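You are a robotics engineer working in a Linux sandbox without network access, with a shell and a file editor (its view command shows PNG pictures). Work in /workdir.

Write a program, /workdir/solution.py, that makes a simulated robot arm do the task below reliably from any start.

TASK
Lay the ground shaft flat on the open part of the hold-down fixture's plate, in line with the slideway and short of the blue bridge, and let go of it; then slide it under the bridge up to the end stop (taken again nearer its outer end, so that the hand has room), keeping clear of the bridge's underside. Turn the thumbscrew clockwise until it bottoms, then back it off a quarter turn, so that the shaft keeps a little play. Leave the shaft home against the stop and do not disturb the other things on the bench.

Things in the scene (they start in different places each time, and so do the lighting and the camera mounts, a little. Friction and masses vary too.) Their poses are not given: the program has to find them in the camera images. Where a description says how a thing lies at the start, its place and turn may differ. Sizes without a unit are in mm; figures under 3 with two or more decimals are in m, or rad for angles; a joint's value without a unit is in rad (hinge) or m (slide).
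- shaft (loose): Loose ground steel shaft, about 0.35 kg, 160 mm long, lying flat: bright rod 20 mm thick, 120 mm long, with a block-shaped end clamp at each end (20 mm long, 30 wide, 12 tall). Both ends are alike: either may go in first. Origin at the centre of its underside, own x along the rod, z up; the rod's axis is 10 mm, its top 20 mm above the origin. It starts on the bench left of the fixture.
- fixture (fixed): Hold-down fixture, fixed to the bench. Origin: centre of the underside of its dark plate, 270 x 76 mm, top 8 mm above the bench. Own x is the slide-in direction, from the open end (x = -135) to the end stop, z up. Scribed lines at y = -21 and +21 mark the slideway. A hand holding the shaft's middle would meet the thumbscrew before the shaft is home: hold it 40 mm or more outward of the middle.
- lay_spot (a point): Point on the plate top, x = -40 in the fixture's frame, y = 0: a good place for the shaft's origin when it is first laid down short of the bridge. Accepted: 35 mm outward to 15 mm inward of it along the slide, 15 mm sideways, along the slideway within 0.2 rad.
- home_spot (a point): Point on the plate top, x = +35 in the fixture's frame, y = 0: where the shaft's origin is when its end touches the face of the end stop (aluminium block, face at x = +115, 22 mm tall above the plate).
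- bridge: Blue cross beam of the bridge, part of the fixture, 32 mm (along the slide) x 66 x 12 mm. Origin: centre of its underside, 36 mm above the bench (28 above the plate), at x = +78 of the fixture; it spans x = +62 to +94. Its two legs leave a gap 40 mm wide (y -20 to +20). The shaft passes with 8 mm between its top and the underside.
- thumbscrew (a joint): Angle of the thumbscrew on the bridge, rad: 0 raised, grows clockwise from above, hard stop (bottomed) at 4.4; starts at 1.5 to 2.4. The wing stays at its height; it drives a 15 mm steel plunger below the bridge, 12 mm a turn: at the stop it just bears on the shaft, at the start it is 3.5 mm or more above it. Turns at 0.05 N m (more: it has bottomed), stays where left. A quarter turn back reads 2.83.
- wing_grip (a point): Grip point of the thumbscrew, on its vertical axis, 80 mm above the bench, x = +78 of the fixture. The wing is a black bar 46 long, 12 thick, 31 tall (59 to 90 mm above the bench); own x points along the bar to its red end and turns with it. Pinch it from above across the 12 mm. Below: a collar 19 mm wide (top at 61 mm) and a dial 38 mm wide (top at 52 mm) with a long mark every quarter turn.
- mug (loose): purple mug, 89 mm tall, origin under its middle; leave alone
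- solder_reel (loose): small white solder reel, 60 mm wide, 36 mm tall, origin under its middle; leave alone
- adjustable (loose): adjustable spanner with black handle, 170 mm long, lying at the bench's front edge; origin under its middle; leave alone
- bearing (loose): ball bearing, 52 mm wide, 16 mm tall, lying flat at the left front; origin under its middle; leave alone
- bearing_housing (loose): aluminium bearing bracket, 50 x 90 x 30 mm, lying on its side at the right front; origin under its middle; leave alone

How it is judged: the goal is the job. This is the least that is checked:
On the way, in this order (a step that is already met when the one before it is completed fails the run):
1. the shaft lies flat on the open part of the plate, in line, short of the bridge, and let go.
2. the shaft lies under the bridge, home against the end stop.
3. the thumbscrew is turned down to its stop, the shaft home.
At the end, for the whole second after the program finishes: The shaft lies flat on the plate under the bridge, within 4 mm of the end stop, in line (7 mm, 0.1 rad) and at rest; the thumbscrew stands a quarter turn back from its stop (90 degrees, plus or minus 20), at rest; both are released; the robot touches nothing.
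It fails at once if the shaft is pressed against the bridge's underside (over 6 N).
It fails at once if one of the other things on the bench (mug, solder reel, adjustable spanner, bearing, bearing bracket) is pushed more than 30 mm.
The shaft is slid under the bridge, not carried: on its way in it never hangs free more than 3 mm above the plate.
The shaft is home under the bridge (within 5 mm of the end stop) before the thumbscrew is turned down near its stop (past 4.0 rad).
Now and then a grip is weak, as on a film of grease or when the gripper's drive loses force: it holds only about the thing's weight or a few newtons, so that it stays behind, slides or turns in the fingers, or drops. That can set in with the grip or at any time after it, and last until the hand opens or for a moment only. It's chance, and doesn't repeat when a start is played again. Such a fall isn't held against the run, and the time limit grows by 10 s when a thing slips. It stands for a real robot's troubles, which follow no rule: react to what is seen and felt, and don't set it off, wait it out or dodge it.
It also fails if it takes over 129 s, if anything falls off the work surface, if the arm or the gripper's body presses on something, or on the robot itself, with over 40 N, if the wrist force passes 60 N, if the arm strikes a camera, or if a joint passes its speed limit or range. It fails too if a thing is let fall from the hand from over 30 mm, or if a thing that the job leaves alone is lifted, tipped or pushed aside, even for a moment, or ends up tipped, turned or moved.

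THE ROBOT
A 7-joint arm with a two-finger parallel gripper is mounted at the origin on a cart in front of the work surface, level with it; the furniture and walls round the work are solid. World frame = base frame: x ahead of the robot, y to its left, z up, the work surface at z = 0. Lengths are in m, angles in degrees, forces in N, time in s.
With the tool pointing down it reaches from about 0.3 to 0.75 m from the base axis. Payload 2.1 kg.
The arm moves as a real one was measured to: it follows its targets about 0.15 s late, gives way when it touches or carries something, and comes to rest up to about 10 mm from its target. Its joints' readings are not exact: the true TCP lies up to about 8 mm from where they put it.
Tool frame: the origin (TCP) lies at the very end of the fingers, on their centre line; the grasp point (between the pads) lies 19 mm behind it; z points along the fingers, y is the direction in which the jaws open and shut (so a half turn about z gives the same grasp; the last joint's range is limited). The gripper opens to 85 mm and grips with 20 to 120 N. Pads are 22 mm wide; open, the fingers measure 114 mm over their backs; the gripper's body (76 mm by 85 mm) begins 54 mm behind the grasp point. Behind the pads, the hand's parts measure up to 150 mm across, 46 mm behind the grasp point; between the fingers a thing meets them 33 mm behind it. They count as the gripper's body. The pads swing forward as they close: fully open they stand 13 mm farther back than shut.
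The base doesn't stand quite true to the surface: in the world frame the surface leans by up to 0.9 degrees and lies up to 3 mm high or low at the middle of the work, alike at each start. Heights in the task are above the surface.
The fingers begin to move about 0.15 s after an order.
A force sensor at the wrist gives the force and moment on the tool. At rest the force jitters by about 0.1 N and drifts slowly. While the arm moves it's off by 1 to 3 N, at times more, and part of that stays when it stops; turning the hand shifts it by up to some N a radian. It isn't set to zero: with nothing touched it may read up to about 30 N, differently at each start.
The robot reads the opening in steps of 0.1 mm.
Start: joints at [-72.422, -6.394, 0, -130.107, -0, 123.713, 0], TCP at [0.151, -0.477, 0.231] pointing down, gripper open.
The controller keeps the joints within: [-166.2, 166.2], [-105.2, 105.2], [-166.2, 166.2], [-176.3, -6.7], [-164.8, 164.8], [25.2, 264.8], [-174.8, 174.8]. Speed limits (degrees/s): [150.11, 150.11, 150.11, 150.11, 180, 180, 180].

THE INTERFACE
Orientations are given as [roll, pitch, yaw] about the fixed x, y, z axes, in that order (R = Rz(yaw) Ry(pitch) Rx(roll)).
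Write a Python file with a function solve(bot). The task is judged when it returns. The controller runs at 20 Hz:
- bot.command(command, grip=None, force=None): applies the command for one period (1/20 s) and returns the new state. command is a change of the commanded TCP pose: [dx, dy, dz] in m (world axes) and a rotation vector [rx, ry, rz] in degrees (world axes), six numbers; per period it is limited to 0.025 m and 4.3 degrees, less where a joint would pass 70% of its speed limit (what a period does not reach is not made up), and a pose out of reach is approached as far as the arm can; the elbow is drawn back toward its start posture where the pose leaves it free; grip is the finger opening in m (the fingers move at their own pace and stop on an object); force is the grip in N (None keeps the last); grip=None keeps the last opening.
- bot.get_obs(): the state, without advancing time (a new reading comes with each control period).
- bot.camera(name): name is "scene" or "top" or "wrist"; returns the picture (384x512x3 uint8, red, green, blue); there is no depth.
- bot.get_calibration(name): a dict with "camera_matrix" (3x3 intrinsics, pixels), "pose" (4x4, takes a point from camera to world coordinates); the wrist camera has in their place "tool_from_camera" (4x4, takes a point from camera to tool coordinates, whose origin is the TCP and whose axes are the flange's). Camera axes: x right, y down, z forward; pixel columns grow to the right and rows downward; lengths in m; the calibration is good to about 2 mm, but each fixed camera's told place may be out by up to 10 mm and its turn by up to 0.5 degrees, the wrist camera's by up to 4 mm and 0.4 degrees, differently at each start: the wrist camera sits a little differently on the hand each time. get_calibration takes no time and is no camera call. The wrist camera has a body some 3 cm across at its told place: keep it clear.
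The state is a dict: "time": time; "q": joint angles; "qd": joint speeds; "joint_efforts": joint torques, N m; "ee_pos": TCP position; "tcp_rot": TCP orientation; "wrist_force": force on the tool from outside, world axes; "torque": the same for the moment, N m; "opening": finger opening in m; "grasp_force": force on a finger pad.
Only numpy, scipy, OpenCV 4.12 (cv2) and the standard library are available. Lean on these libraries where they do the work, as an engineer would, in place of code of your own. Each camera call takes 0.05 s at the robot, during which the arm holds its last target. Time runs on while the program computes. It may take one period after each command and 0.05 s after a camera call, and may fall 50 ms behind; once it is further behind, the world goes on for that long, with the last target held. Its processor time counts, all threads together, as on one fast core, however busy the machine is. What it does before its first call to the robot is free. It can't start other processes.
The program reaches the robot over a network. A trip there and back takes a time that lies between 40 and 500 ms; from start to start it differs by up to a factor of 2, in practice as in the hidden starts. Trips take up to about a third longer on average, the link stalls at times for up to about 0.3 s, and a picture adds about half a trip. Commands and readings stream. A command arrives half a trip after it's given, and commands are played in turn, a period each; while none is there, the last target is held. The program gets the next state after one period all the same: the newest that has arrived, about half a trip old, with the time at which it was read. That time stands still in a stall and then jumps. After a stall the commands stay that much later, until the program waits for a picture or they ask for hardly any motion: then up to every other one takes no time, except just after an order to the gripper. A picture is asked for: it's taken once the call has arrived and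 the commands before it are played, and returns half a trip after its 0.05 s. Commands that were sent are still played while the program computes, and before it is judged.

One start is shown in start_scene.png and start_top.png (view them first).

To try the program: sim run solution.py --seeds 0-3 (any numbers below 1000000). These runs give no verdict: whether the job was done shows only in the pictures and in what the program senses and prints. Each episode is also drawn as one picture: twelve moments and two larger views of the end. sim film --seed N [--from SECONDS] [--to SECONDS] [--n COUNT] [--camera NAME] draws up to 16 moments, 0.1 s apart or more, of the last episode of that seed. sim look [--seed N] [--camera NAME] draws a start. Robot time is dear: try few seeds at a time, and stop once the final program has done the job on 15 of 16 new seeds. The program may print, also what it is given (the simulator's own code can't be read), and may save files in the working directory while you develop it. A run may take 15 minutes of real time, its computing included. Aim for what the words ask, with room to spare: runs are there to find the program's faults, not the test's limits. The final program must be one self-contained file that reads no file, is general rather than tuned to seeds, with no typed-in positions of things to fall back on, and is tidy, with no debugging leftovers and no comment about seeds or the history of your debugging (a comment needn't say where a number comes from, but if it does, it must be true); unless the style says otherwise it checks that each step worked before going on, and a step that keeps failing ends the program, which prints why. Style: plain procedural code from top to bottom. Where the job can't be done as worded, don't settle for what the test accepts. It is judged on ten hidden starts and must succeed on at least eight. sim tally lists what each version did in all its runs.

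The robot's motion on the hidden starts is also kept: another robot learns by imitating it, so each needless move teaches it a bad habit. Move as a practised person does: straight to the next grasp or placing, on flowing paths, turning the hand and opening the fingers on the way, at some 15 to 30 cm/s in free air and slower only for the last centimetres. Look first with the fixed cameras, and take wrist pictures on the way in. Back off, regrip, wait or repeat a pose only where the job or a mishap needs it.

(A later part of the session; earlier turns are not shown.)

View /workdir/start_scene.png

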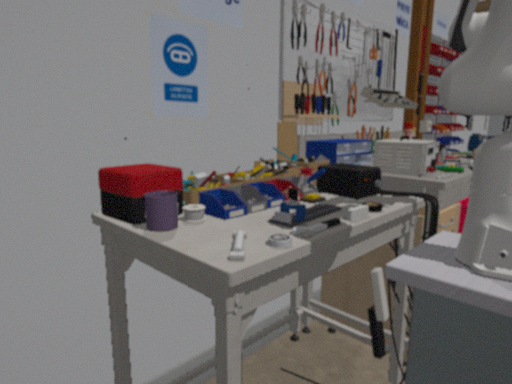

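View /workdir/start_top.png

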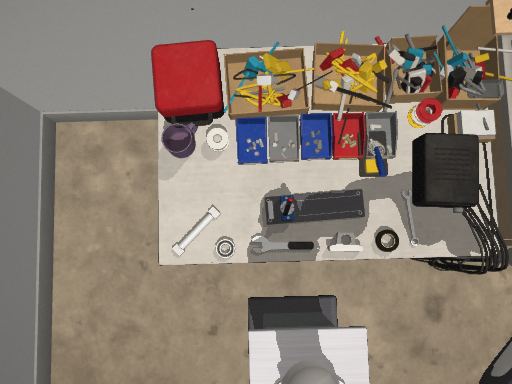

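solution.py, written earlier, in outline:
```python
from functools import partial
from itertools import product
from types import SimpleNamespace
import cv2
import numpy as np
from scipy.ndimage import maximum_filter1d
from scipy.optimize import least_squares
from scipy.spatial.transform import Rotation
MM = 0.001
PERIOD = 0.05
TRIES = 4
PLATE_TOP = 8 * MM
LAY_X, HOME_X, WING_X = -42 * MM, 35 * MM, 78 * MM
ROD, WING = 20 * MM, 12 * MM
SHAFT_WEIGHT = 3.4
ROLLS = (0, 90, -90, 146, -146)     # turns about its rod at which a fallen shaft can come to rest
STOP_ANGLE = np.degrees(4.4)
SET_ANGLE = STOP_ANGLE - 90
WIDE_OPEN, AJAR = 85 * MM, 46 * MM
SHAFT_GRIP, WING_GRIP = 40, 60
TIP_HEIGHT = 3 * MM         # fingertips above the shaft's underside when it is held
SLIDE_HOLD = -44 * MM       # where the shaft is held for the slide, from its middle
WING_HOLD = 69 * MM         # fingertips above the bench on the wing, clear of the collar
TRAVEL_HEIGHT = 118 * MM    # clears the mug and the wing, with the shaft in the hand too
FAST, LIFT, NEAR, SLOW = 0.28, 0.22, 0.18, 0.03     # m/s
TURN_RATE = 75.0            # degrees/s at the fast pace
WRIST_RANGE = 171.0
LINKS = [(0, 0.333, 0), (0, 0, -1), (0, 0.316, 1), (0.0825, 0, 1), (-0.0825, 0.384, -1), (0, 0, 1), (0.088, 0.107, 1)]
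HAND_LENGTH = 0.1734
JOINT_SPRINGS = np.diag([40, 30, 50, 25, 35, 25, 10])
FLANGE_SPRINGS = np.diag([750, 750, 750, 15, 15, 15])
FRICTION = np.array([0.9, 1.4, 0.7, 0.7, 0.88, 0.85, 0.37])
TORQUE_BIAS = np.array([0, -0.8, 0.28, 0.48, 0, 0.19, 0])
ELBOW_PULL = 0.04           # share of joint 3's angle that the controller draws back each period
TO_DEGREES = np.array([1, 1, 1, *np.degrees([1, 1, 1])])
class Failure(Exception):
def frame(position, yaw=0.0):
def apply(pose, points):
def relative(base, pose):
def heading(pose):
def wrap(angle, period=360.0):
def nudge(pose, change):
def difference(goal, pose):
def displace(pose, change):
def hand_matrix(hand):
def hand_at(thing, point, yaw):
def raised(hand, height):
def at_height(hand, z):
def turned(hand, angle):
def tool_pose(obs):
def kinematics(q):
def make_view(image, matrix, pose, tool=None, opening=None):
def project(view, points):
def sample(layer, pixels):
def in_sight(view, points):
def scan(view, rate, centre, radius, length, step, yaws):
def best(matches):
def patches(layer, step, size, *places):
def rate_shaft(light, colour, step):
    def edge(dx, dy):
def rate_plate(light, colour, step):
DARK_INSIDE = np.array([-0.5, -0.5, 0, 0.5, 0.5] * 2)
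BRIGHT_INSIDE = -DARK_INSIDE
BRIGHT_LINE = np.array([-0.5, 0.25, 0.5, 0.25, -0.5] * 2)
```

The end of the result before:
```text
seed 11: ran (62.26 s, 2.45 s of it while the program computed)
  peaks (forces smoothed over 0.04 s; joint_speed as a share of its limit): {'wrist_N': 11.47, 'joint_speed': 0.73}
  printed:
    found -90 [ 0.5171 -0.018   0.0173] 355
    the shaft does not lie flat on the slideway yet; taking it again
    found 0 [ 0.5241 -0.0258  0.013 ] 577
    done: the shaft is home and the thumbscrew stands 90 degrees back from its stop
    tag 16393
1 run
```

```bash
cd /workdir && python3 rep.py 16393 2>&1 | tail -32; ls -t pics | head -1
```

```text
0 0 fixture  q=0.93 [505.5  20.3   0.1] [ 0.  0. 78.] moved [11.9 -1.6  0.1]
1 73 finger_  q=1.00 [ 3.8 -2.   0.8] [0.  0.  0.1] moved [ 3.8 -2.   0.8]
2 73 shaft_o 0 q=1.00 [475.2 244.4   5. ] [-0.  -0.3 73. ] moved [-1.6 -0.1  4.9]
3 180 fixture  q=1.00 [523.1  19.3   4.1] [-0.  -0.  77.6] moved [-3.9  0.5 -0.9]
4 287 shaft_o 90 q=1.00 [515.9 -18.6  17.4] [-0.  -0.1 77.2] moved [0.4 0.4 5.3]
5 355 shaft_o -90 q=0.94 [517.1 -18.   17.3] [  -0.    -0.1 -102.9] moved [-8.4 -0.4 -0.1]
6 479 fixture  q=1.00 [523.1  19.    4.6] [-0.  -0.1 77.7] moved [-0.3 -0.1  0.5]
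7 577 shaft_o 0 q=1.00 [524.1 -25.8  13. ] [-0.  -0.  78.4] moved [ 0.  -0.   0.4]
8 658 fixture  q=1.00 [523.9  18.9   4.9] [-0.  -0.2 77.5] moved [ 0.1 -0.9  0.3]
8 658 shaft_o 0 q=1.00 [515.2 -24.5  68.5] [-0.4  0.7 77.6] moved [ 1.2 -0.  -3.3]
9 724 fixture  q=1.00 [523.4  19.9   5. ] [-0.  -0.3 77.7] moved [0.9 0.7 0.1]
9 724 shaft_o 0 q=1.00 [515.5 -22.5  13. ] [-0.  -0.3 77.8] moved [-1.  -1.4  0.2]
10 857 fixture  q=0.82 [522.8  19.6   5.8] [-0.3  0.  77.6] moved [-0.4  0.6  0.9]
10 857 shaft_o 0 q=1.00 [530.5  53.   13.7] [-0.3  0.  77.3] moved [-0.8 -0.4 -0.1]
10 857 wing_ou  q=1.00 [539.2  95.5   5.8] [  0.2  -0.2 -57.3] moved [-0.  -0.4 -0. ]
11 1035 fixture  q=0.87 [522.   19.7   4.9] [-0.3 -0.  77.5] moved [-0.1  0.8 -1. ]
11 1035 wing_ou  q=1.00 [538.8  95.8   4.9] [  0.2  -0.  -84.7] moved [-0. -0. -0.]
grip 119 7.6 err(tool) [-0.1  0.6 -1.6  0.1  0.1  0. ] dF [ 0.5  0.5 -0.4] op 18.1
free 232 13.7 err(tool) [ 0.7  3.5 -2.1 -1.4 -0.  -0.1] dF [ 0.7 -0.4 -3.3] op 18.1
grip 395 24.7 err(tool) [ 0.9  0.5 -0.4 -0.2  0.   0.1] dF [ 0.5  0.3 -1.2] op 18.4
free 525 31.8 err(tool) [-1.   2.8 -1.  -1.  -0.2 -0.1] dF [ 1.2  0.1 -3. ] op 19.7
grip 616 37.4 err(tool) [ 0.   0.5 -1.  -0.   0.   0. ] dF [ 0.5 -0.1 -1.6] op 18.2
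free 703 42.4 err(tool) [ 0.3  0.7 -1.2 -0.1 -0.  -0.1] dF [-0.7 -0.   0.6] op 18.2
grip 753 45.4 err(tool) [ 0.3  0.2 -0.3 -0.1 -0.  -0.2] dF [ 0.8 -0.1 -1.8] op 18.4
free 814 48.4 err(tool) [-7.8 -0.2 -1.8  0.1 -0.3 -0.1] dF [-1.4 -6.2  1.3] op 18.4
grip 891 52.9 err(tool) [ 0.7 -0.6 -0.1 -0.1  0.1 -0.1] dF [ 4.1  0.3 -7.3] op 10.8
free 1010 58.9 err(tool) [ 0.7 -0.4 -0.4 -0.2  0.2  0.4] dF [ 3.1  0.6 -3.5] op 10.8
film_17_11.png
```

View /workdir/m.png

View /workdir/pics/film_17_11.png

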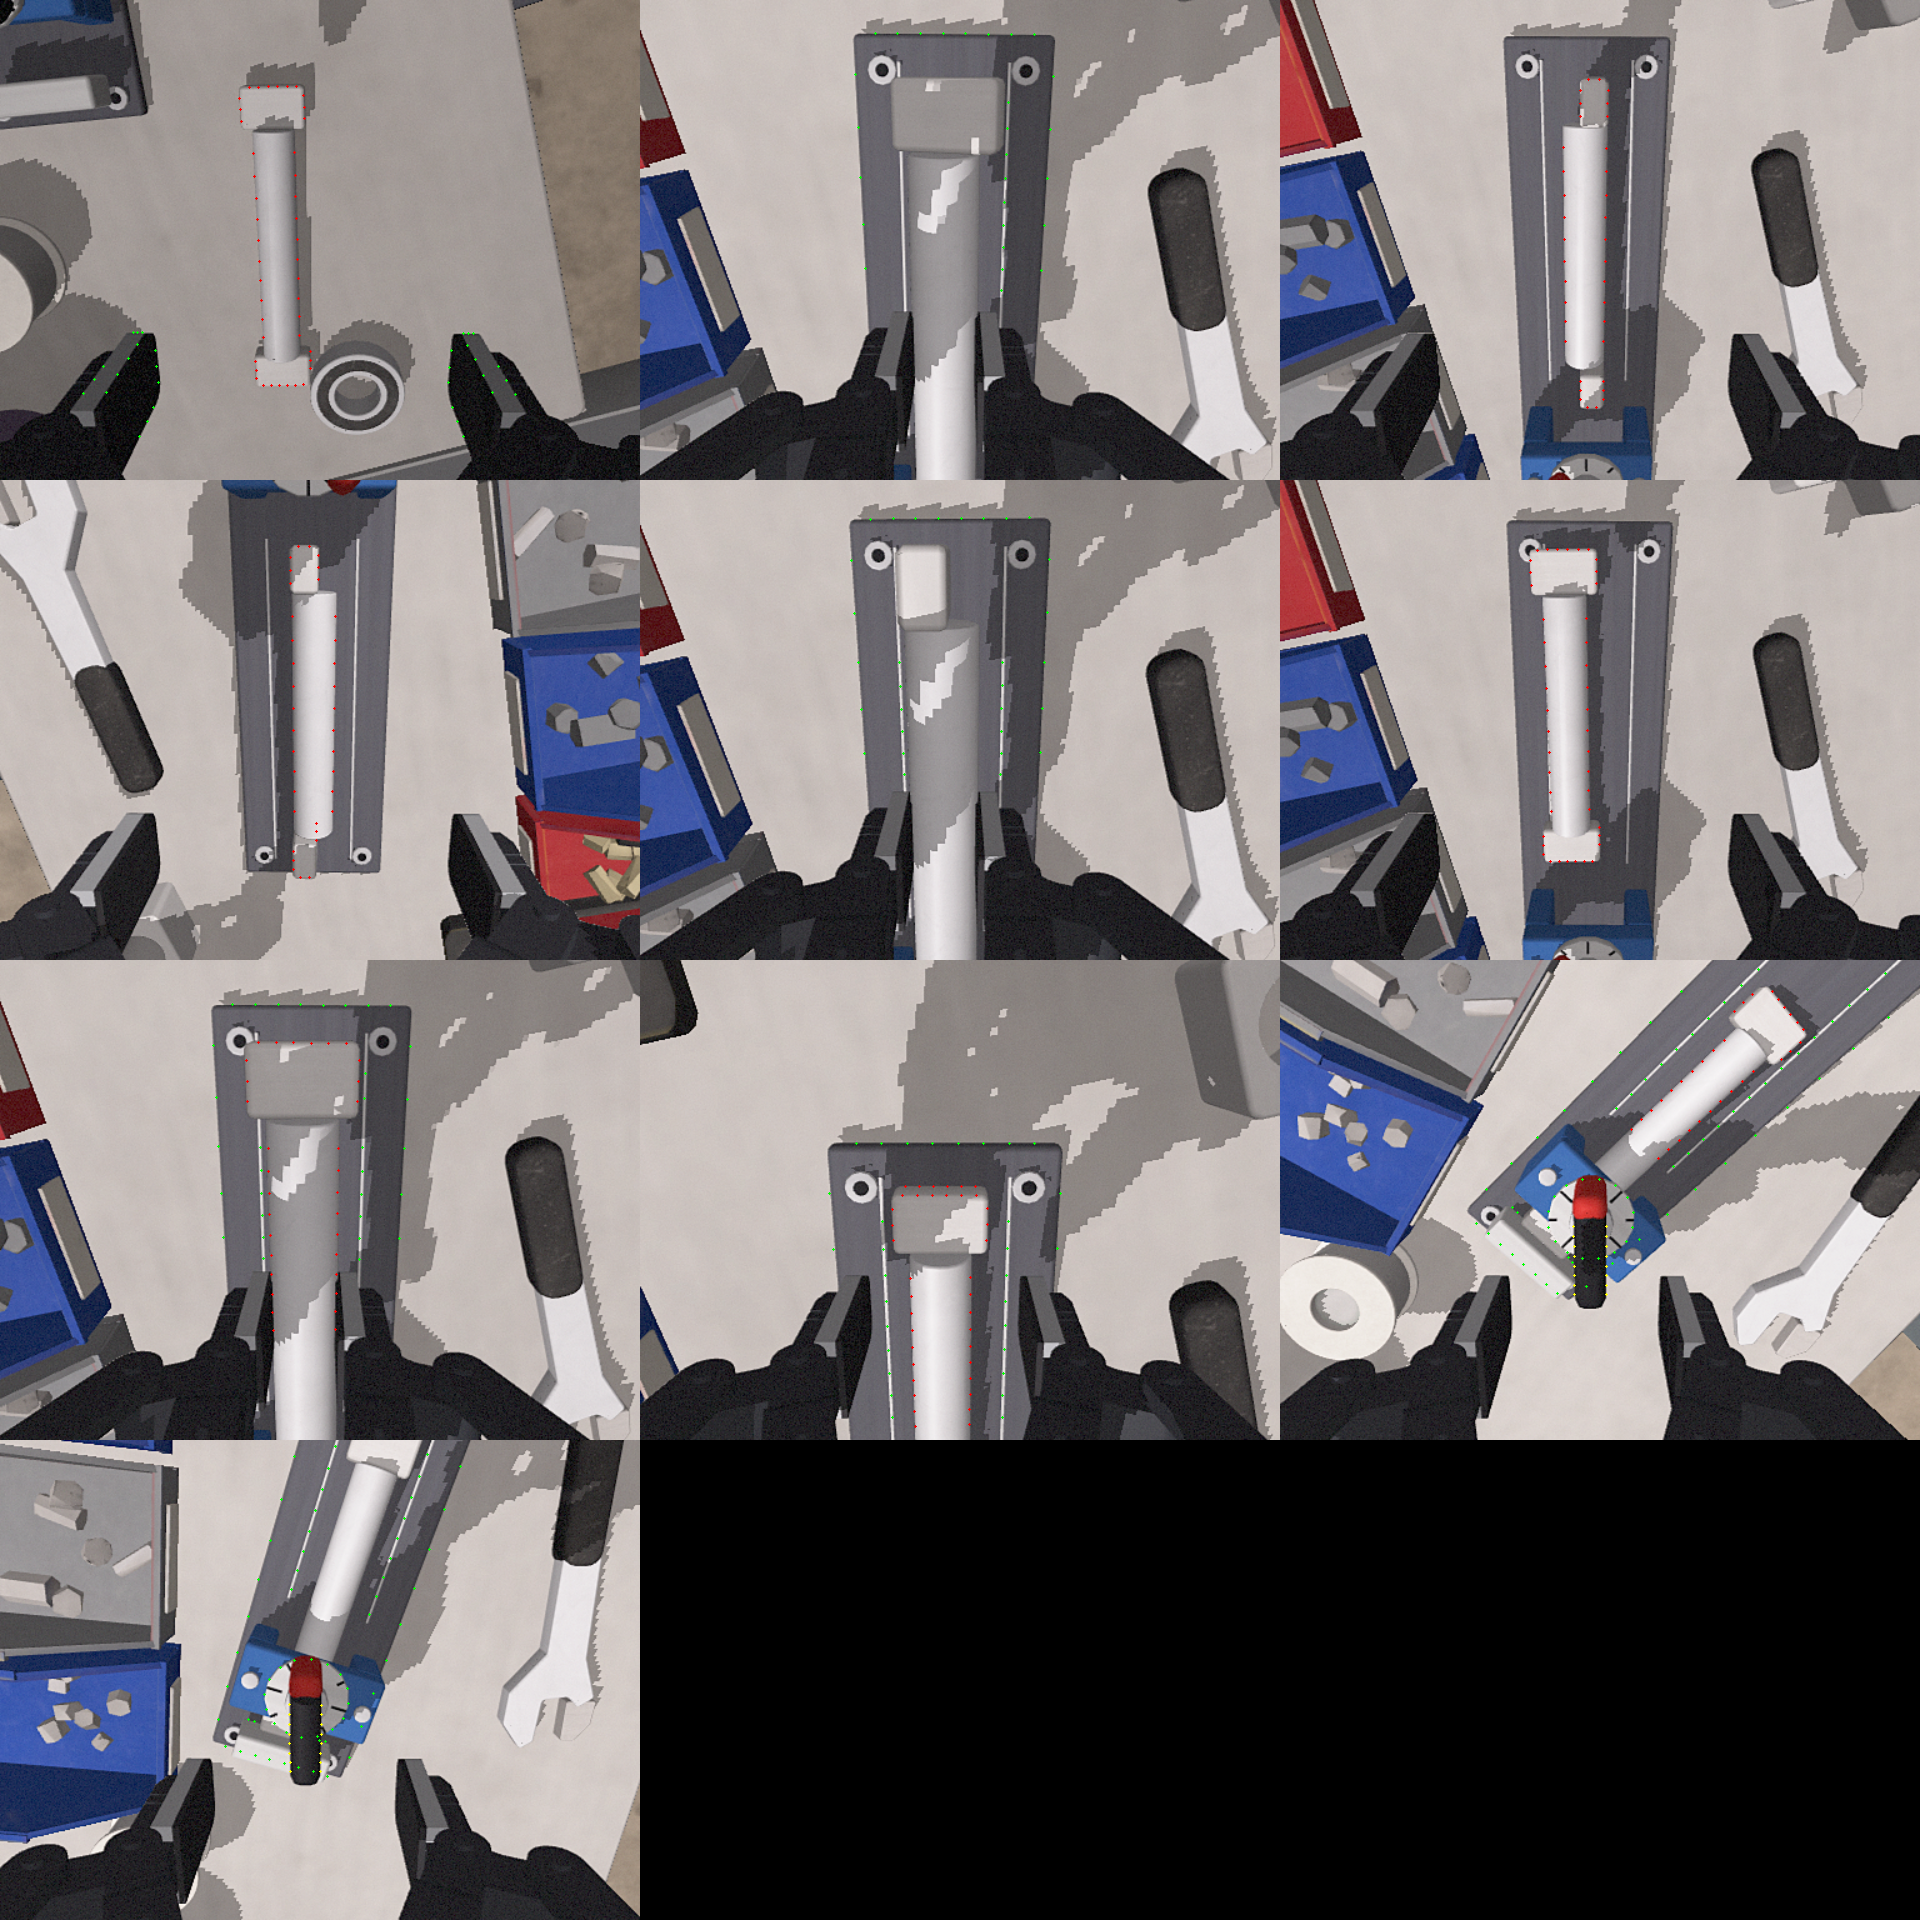

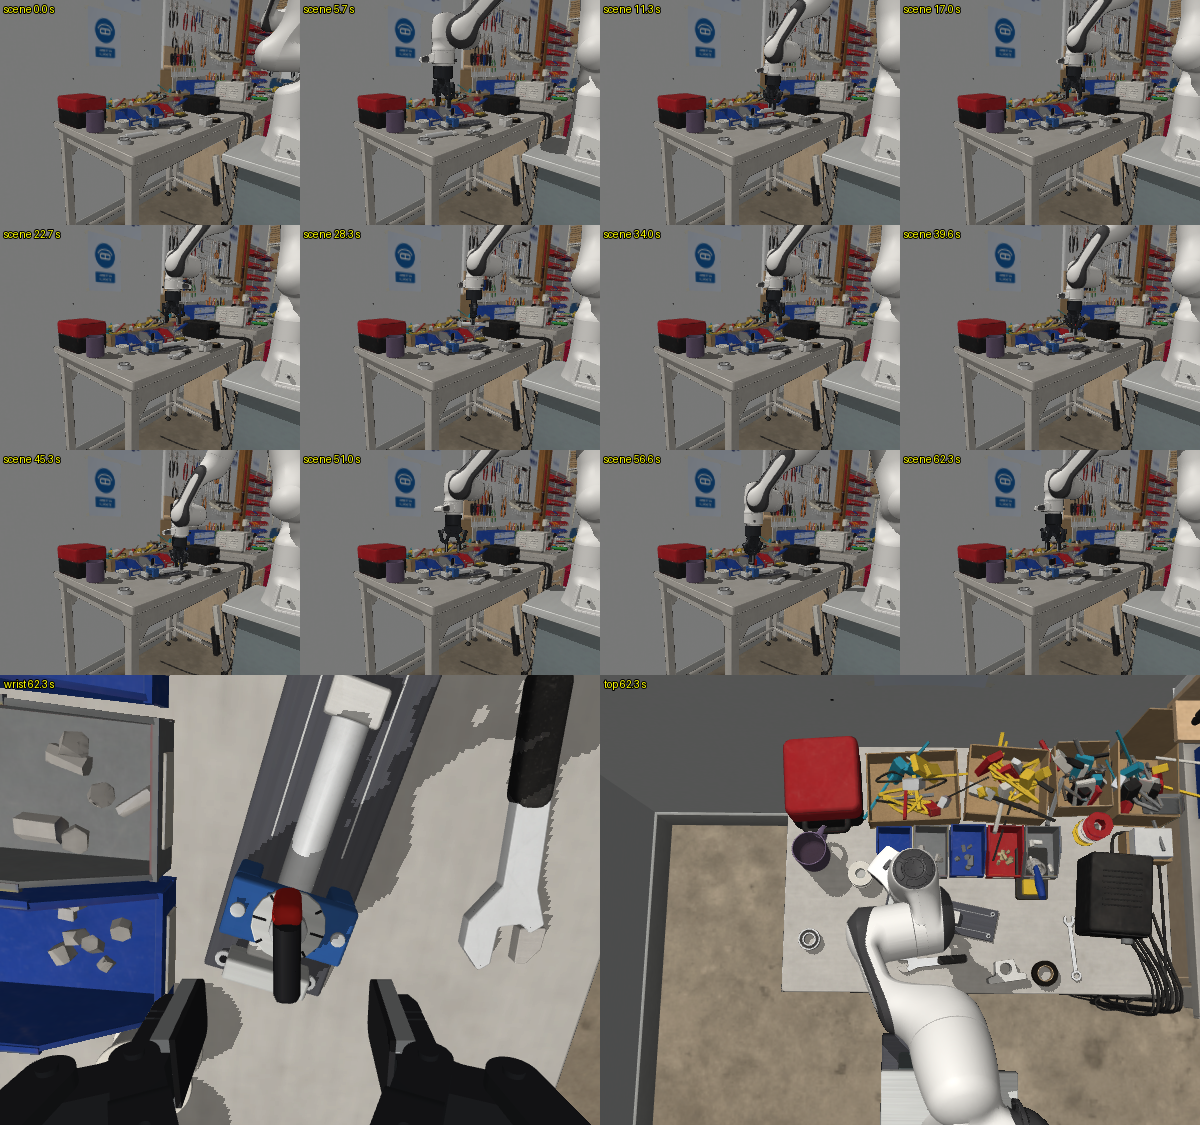

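```bash
cd /workdir && ls; ls pics | sed 's/[0-9]\+/N/g' | sort | uniq -c; ls data | sed 's/[0-9]\+/N/g' | sort | uniq -c; grep -l "look_\|top_" *.py
```

```text
an.py
armsim.py
data
dev.py
devA.py
devB.py
fit.py
fit2.py
go.sh
id.py
kin.py
m.png
m2.png
m3.png
m_29751.png
m_31082.png
m_59041.png
m_72139.png
m_88559.png
o1
out.txt
pics
probe0.py
probe1.py
probe2.py
rep.py
solution.py
start_scene.png
start_top.png
t1.py
t2.py
t3.py
t4.py
t5.py
t6.py
t7.py
t8.py
t9.py
tune.py
vis.py
wrap.py
     17 film_N_N.png
    122 look_N.png
      2 pN.pkl
     11 rN.pkl
dev.py
devA.py
devB.py
solution.py
t1.py
```

```bash
cd /workdir && cat t6.py; cat t5.py | head -50; ls pics | grep look | head -5
```

```text
import pickle
from solution import *
import solution as S
np.set_printoptions(precision=3,suppress=True,linewidth=200)
# residuals of fixture fits with free focal scale / radial distortion; shaft edge residuals per group
for t in ('40873','42177'):
  L,F,I=pickle.load(open(f'data/r{t}.pkl','rb'))
  for i,name,args,guess,doubt,reach,P,q in F:
    if i<2 or q<.75 or name[0]=='w':continue
    v=make_view(I[i][0],*I[i][1]);g=getattr(S,name)(*args,relative(P,v.pose)[:3,3]/MM);rows=np.vstack(g);lab=np.repeat(range(len(g)),[len(x) for x in g])
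    m=in_sight(v,apply(P,rows[:,:3]));rows=rows[m];lab=lab[m];f,n,w=find_edges(v,P,rows,3);c=v.matrix[:2,2]
    def r(x):
        p=(project(v,apply(nudge(P,x[:6]),rows[:,:3]))-c)/411;p=p*(1+x[6]*(p**2).sum(1,keepdims=True))*411+c
        return np.r_[w*np.sum((f-p)*n,1),x[:6]*[.05,.05,.05,.5,.5,.1],x[6]]
    if name[0]=='f':
        s=least_squares(r,np.zeros(7),loss='soft_l1',f_scale=.3);print(t,i,'k1',s.x,np.median(abs(r(np.zeros(7)))),np.median(abs(s.fun)))
    elif len(args[1])==2:
        e=r(np.zeros(7))[:-7]
        for k in range(3):print(t,i,k,e[lab==k].round(1))
import pickle
from solution import *
cal,log,pics=pickle.load(open('data/p1.pkl','rb'))
np.set_printoptions(precision=2,suppress=True,linewidth=220)
K=cal['wrist']['camera_matrix'];M=cal['wrist']['tool_from_camera']
def rowsf(op,side,p,zt):
    xf,f,b1,b2=p;face,backing,back=side*(op*500+np.array([f,b1,b2]));r=[]
    r+=pieces((-11,face+side*.7,zt),(-11,back-side*.7,zt),(0,0,1),DARK_INSIDE,3)
    r+=pieces((-8,face,zt),(8,face,zt),(0,-side,0),DARK_INSIDE,3)
    r+=pieces((xf,face,zt-3),(xf,face,zt-20),(0,-side,0),DARK_INSIDE,3)
    r+=pieces((-11,backing,zt-3),(-11,backing,zt-31),(0,side,0),DARK_INSIDE,4)
    r+=pieces((-11,back,zt-14),(-11,back,zt-31),(0,-side,0),DARK_INSIDE,3)
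    return r
use=[(1,1,0),(2,-1,0),(3,1,1),(3,-1,1),(4,1,1),(4,-1,1),(8,-1,2)]
x=np.array([2,1.4,-3.3,0,0,0,12,0,1.5,6.5,-3,-1.5])
for it in range(4):
    def R(x,u): return np.array(rowsf(pics[u[0]][2]['opening'],u[1],x[6:10],[-13,*x[10:]][u[2]]))
    V=[make_view(pics[u[0]][1],K,M) for u in use]
    E=[find_edges(v,nudge(np.eye(4),x[:6]),R(x,u),5 if it<2 else 3) for v,u in zip(V,use)]
    f=lambda x:np.r_[np.concatenate([np.sum((project(v,apply(nudge(np.eye(4),x[:6]),R(x,u)[:,:3]))-e[0])*e[1],1)*e[2] for v,u,e in zip(V,use,E)]),x[3:6]*1]
    x=least_squares(f,x,loss='soft_l1',f_scale=.3).x;print(x)
print(f(x)[:-3].reshape(len(use),-1))
look_1.png
look_10.png
look_100.png
look_101.png
look_102.png
```

```bash
cd /workdir && cat > t10.py <<'E'
import pickle,glob
from solution import *
L,F,I=pickle.load(open('data/r16393.pkl','rb'));K,P=I[0][1][:2]
class B:
    def get_calibration(s,n): return dict(camera_matrix=K,pose=P)
    def camera(s,n): return s.im
out=[]
for n in range(1,123):
    im=cv2.imread(f'pics/look_{n}.png')
    if n==1: print(im.shape)
    b=B();b.im=cv2.resize(im,(512,384),interpolation=cv2.INTER_AREA)[...,::-1].copy()
    try: f,s,a=survey(b)
    except Failure: print(n,'x');continue
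    if heading(s)<0: s=s@frame((0,0,0),180)
    st=1.5*MM;g=np.array([[st,0,-st*80],[0,-st,st*50],[0,0,.01],[0,0,1]])
    c=cv2.warpPerspective(b.im[...,::-1].copy(),K@np.linalg.inv(P)[:3]@s@g,(160,100),flags=cv2.INTER_LINEAR|cv2.WARP_INVERSE_MAP)
    cv2.rectangle(c,(80-8,50-26),(88,76),(0,0,255));cv2.putText(c,str(n),(2,10),0,.35,(0,255,255));out.append(c)
while len(out)%10: out.append(0*out[0])
cv2.imwrite('m.png',np.vstack([np.hstack(out[i:i+10]) for i in range(0,len(out),10)]))
E
python3 t10.py
```

```text
(384, 512, 3)
```

View /workdir/m.png

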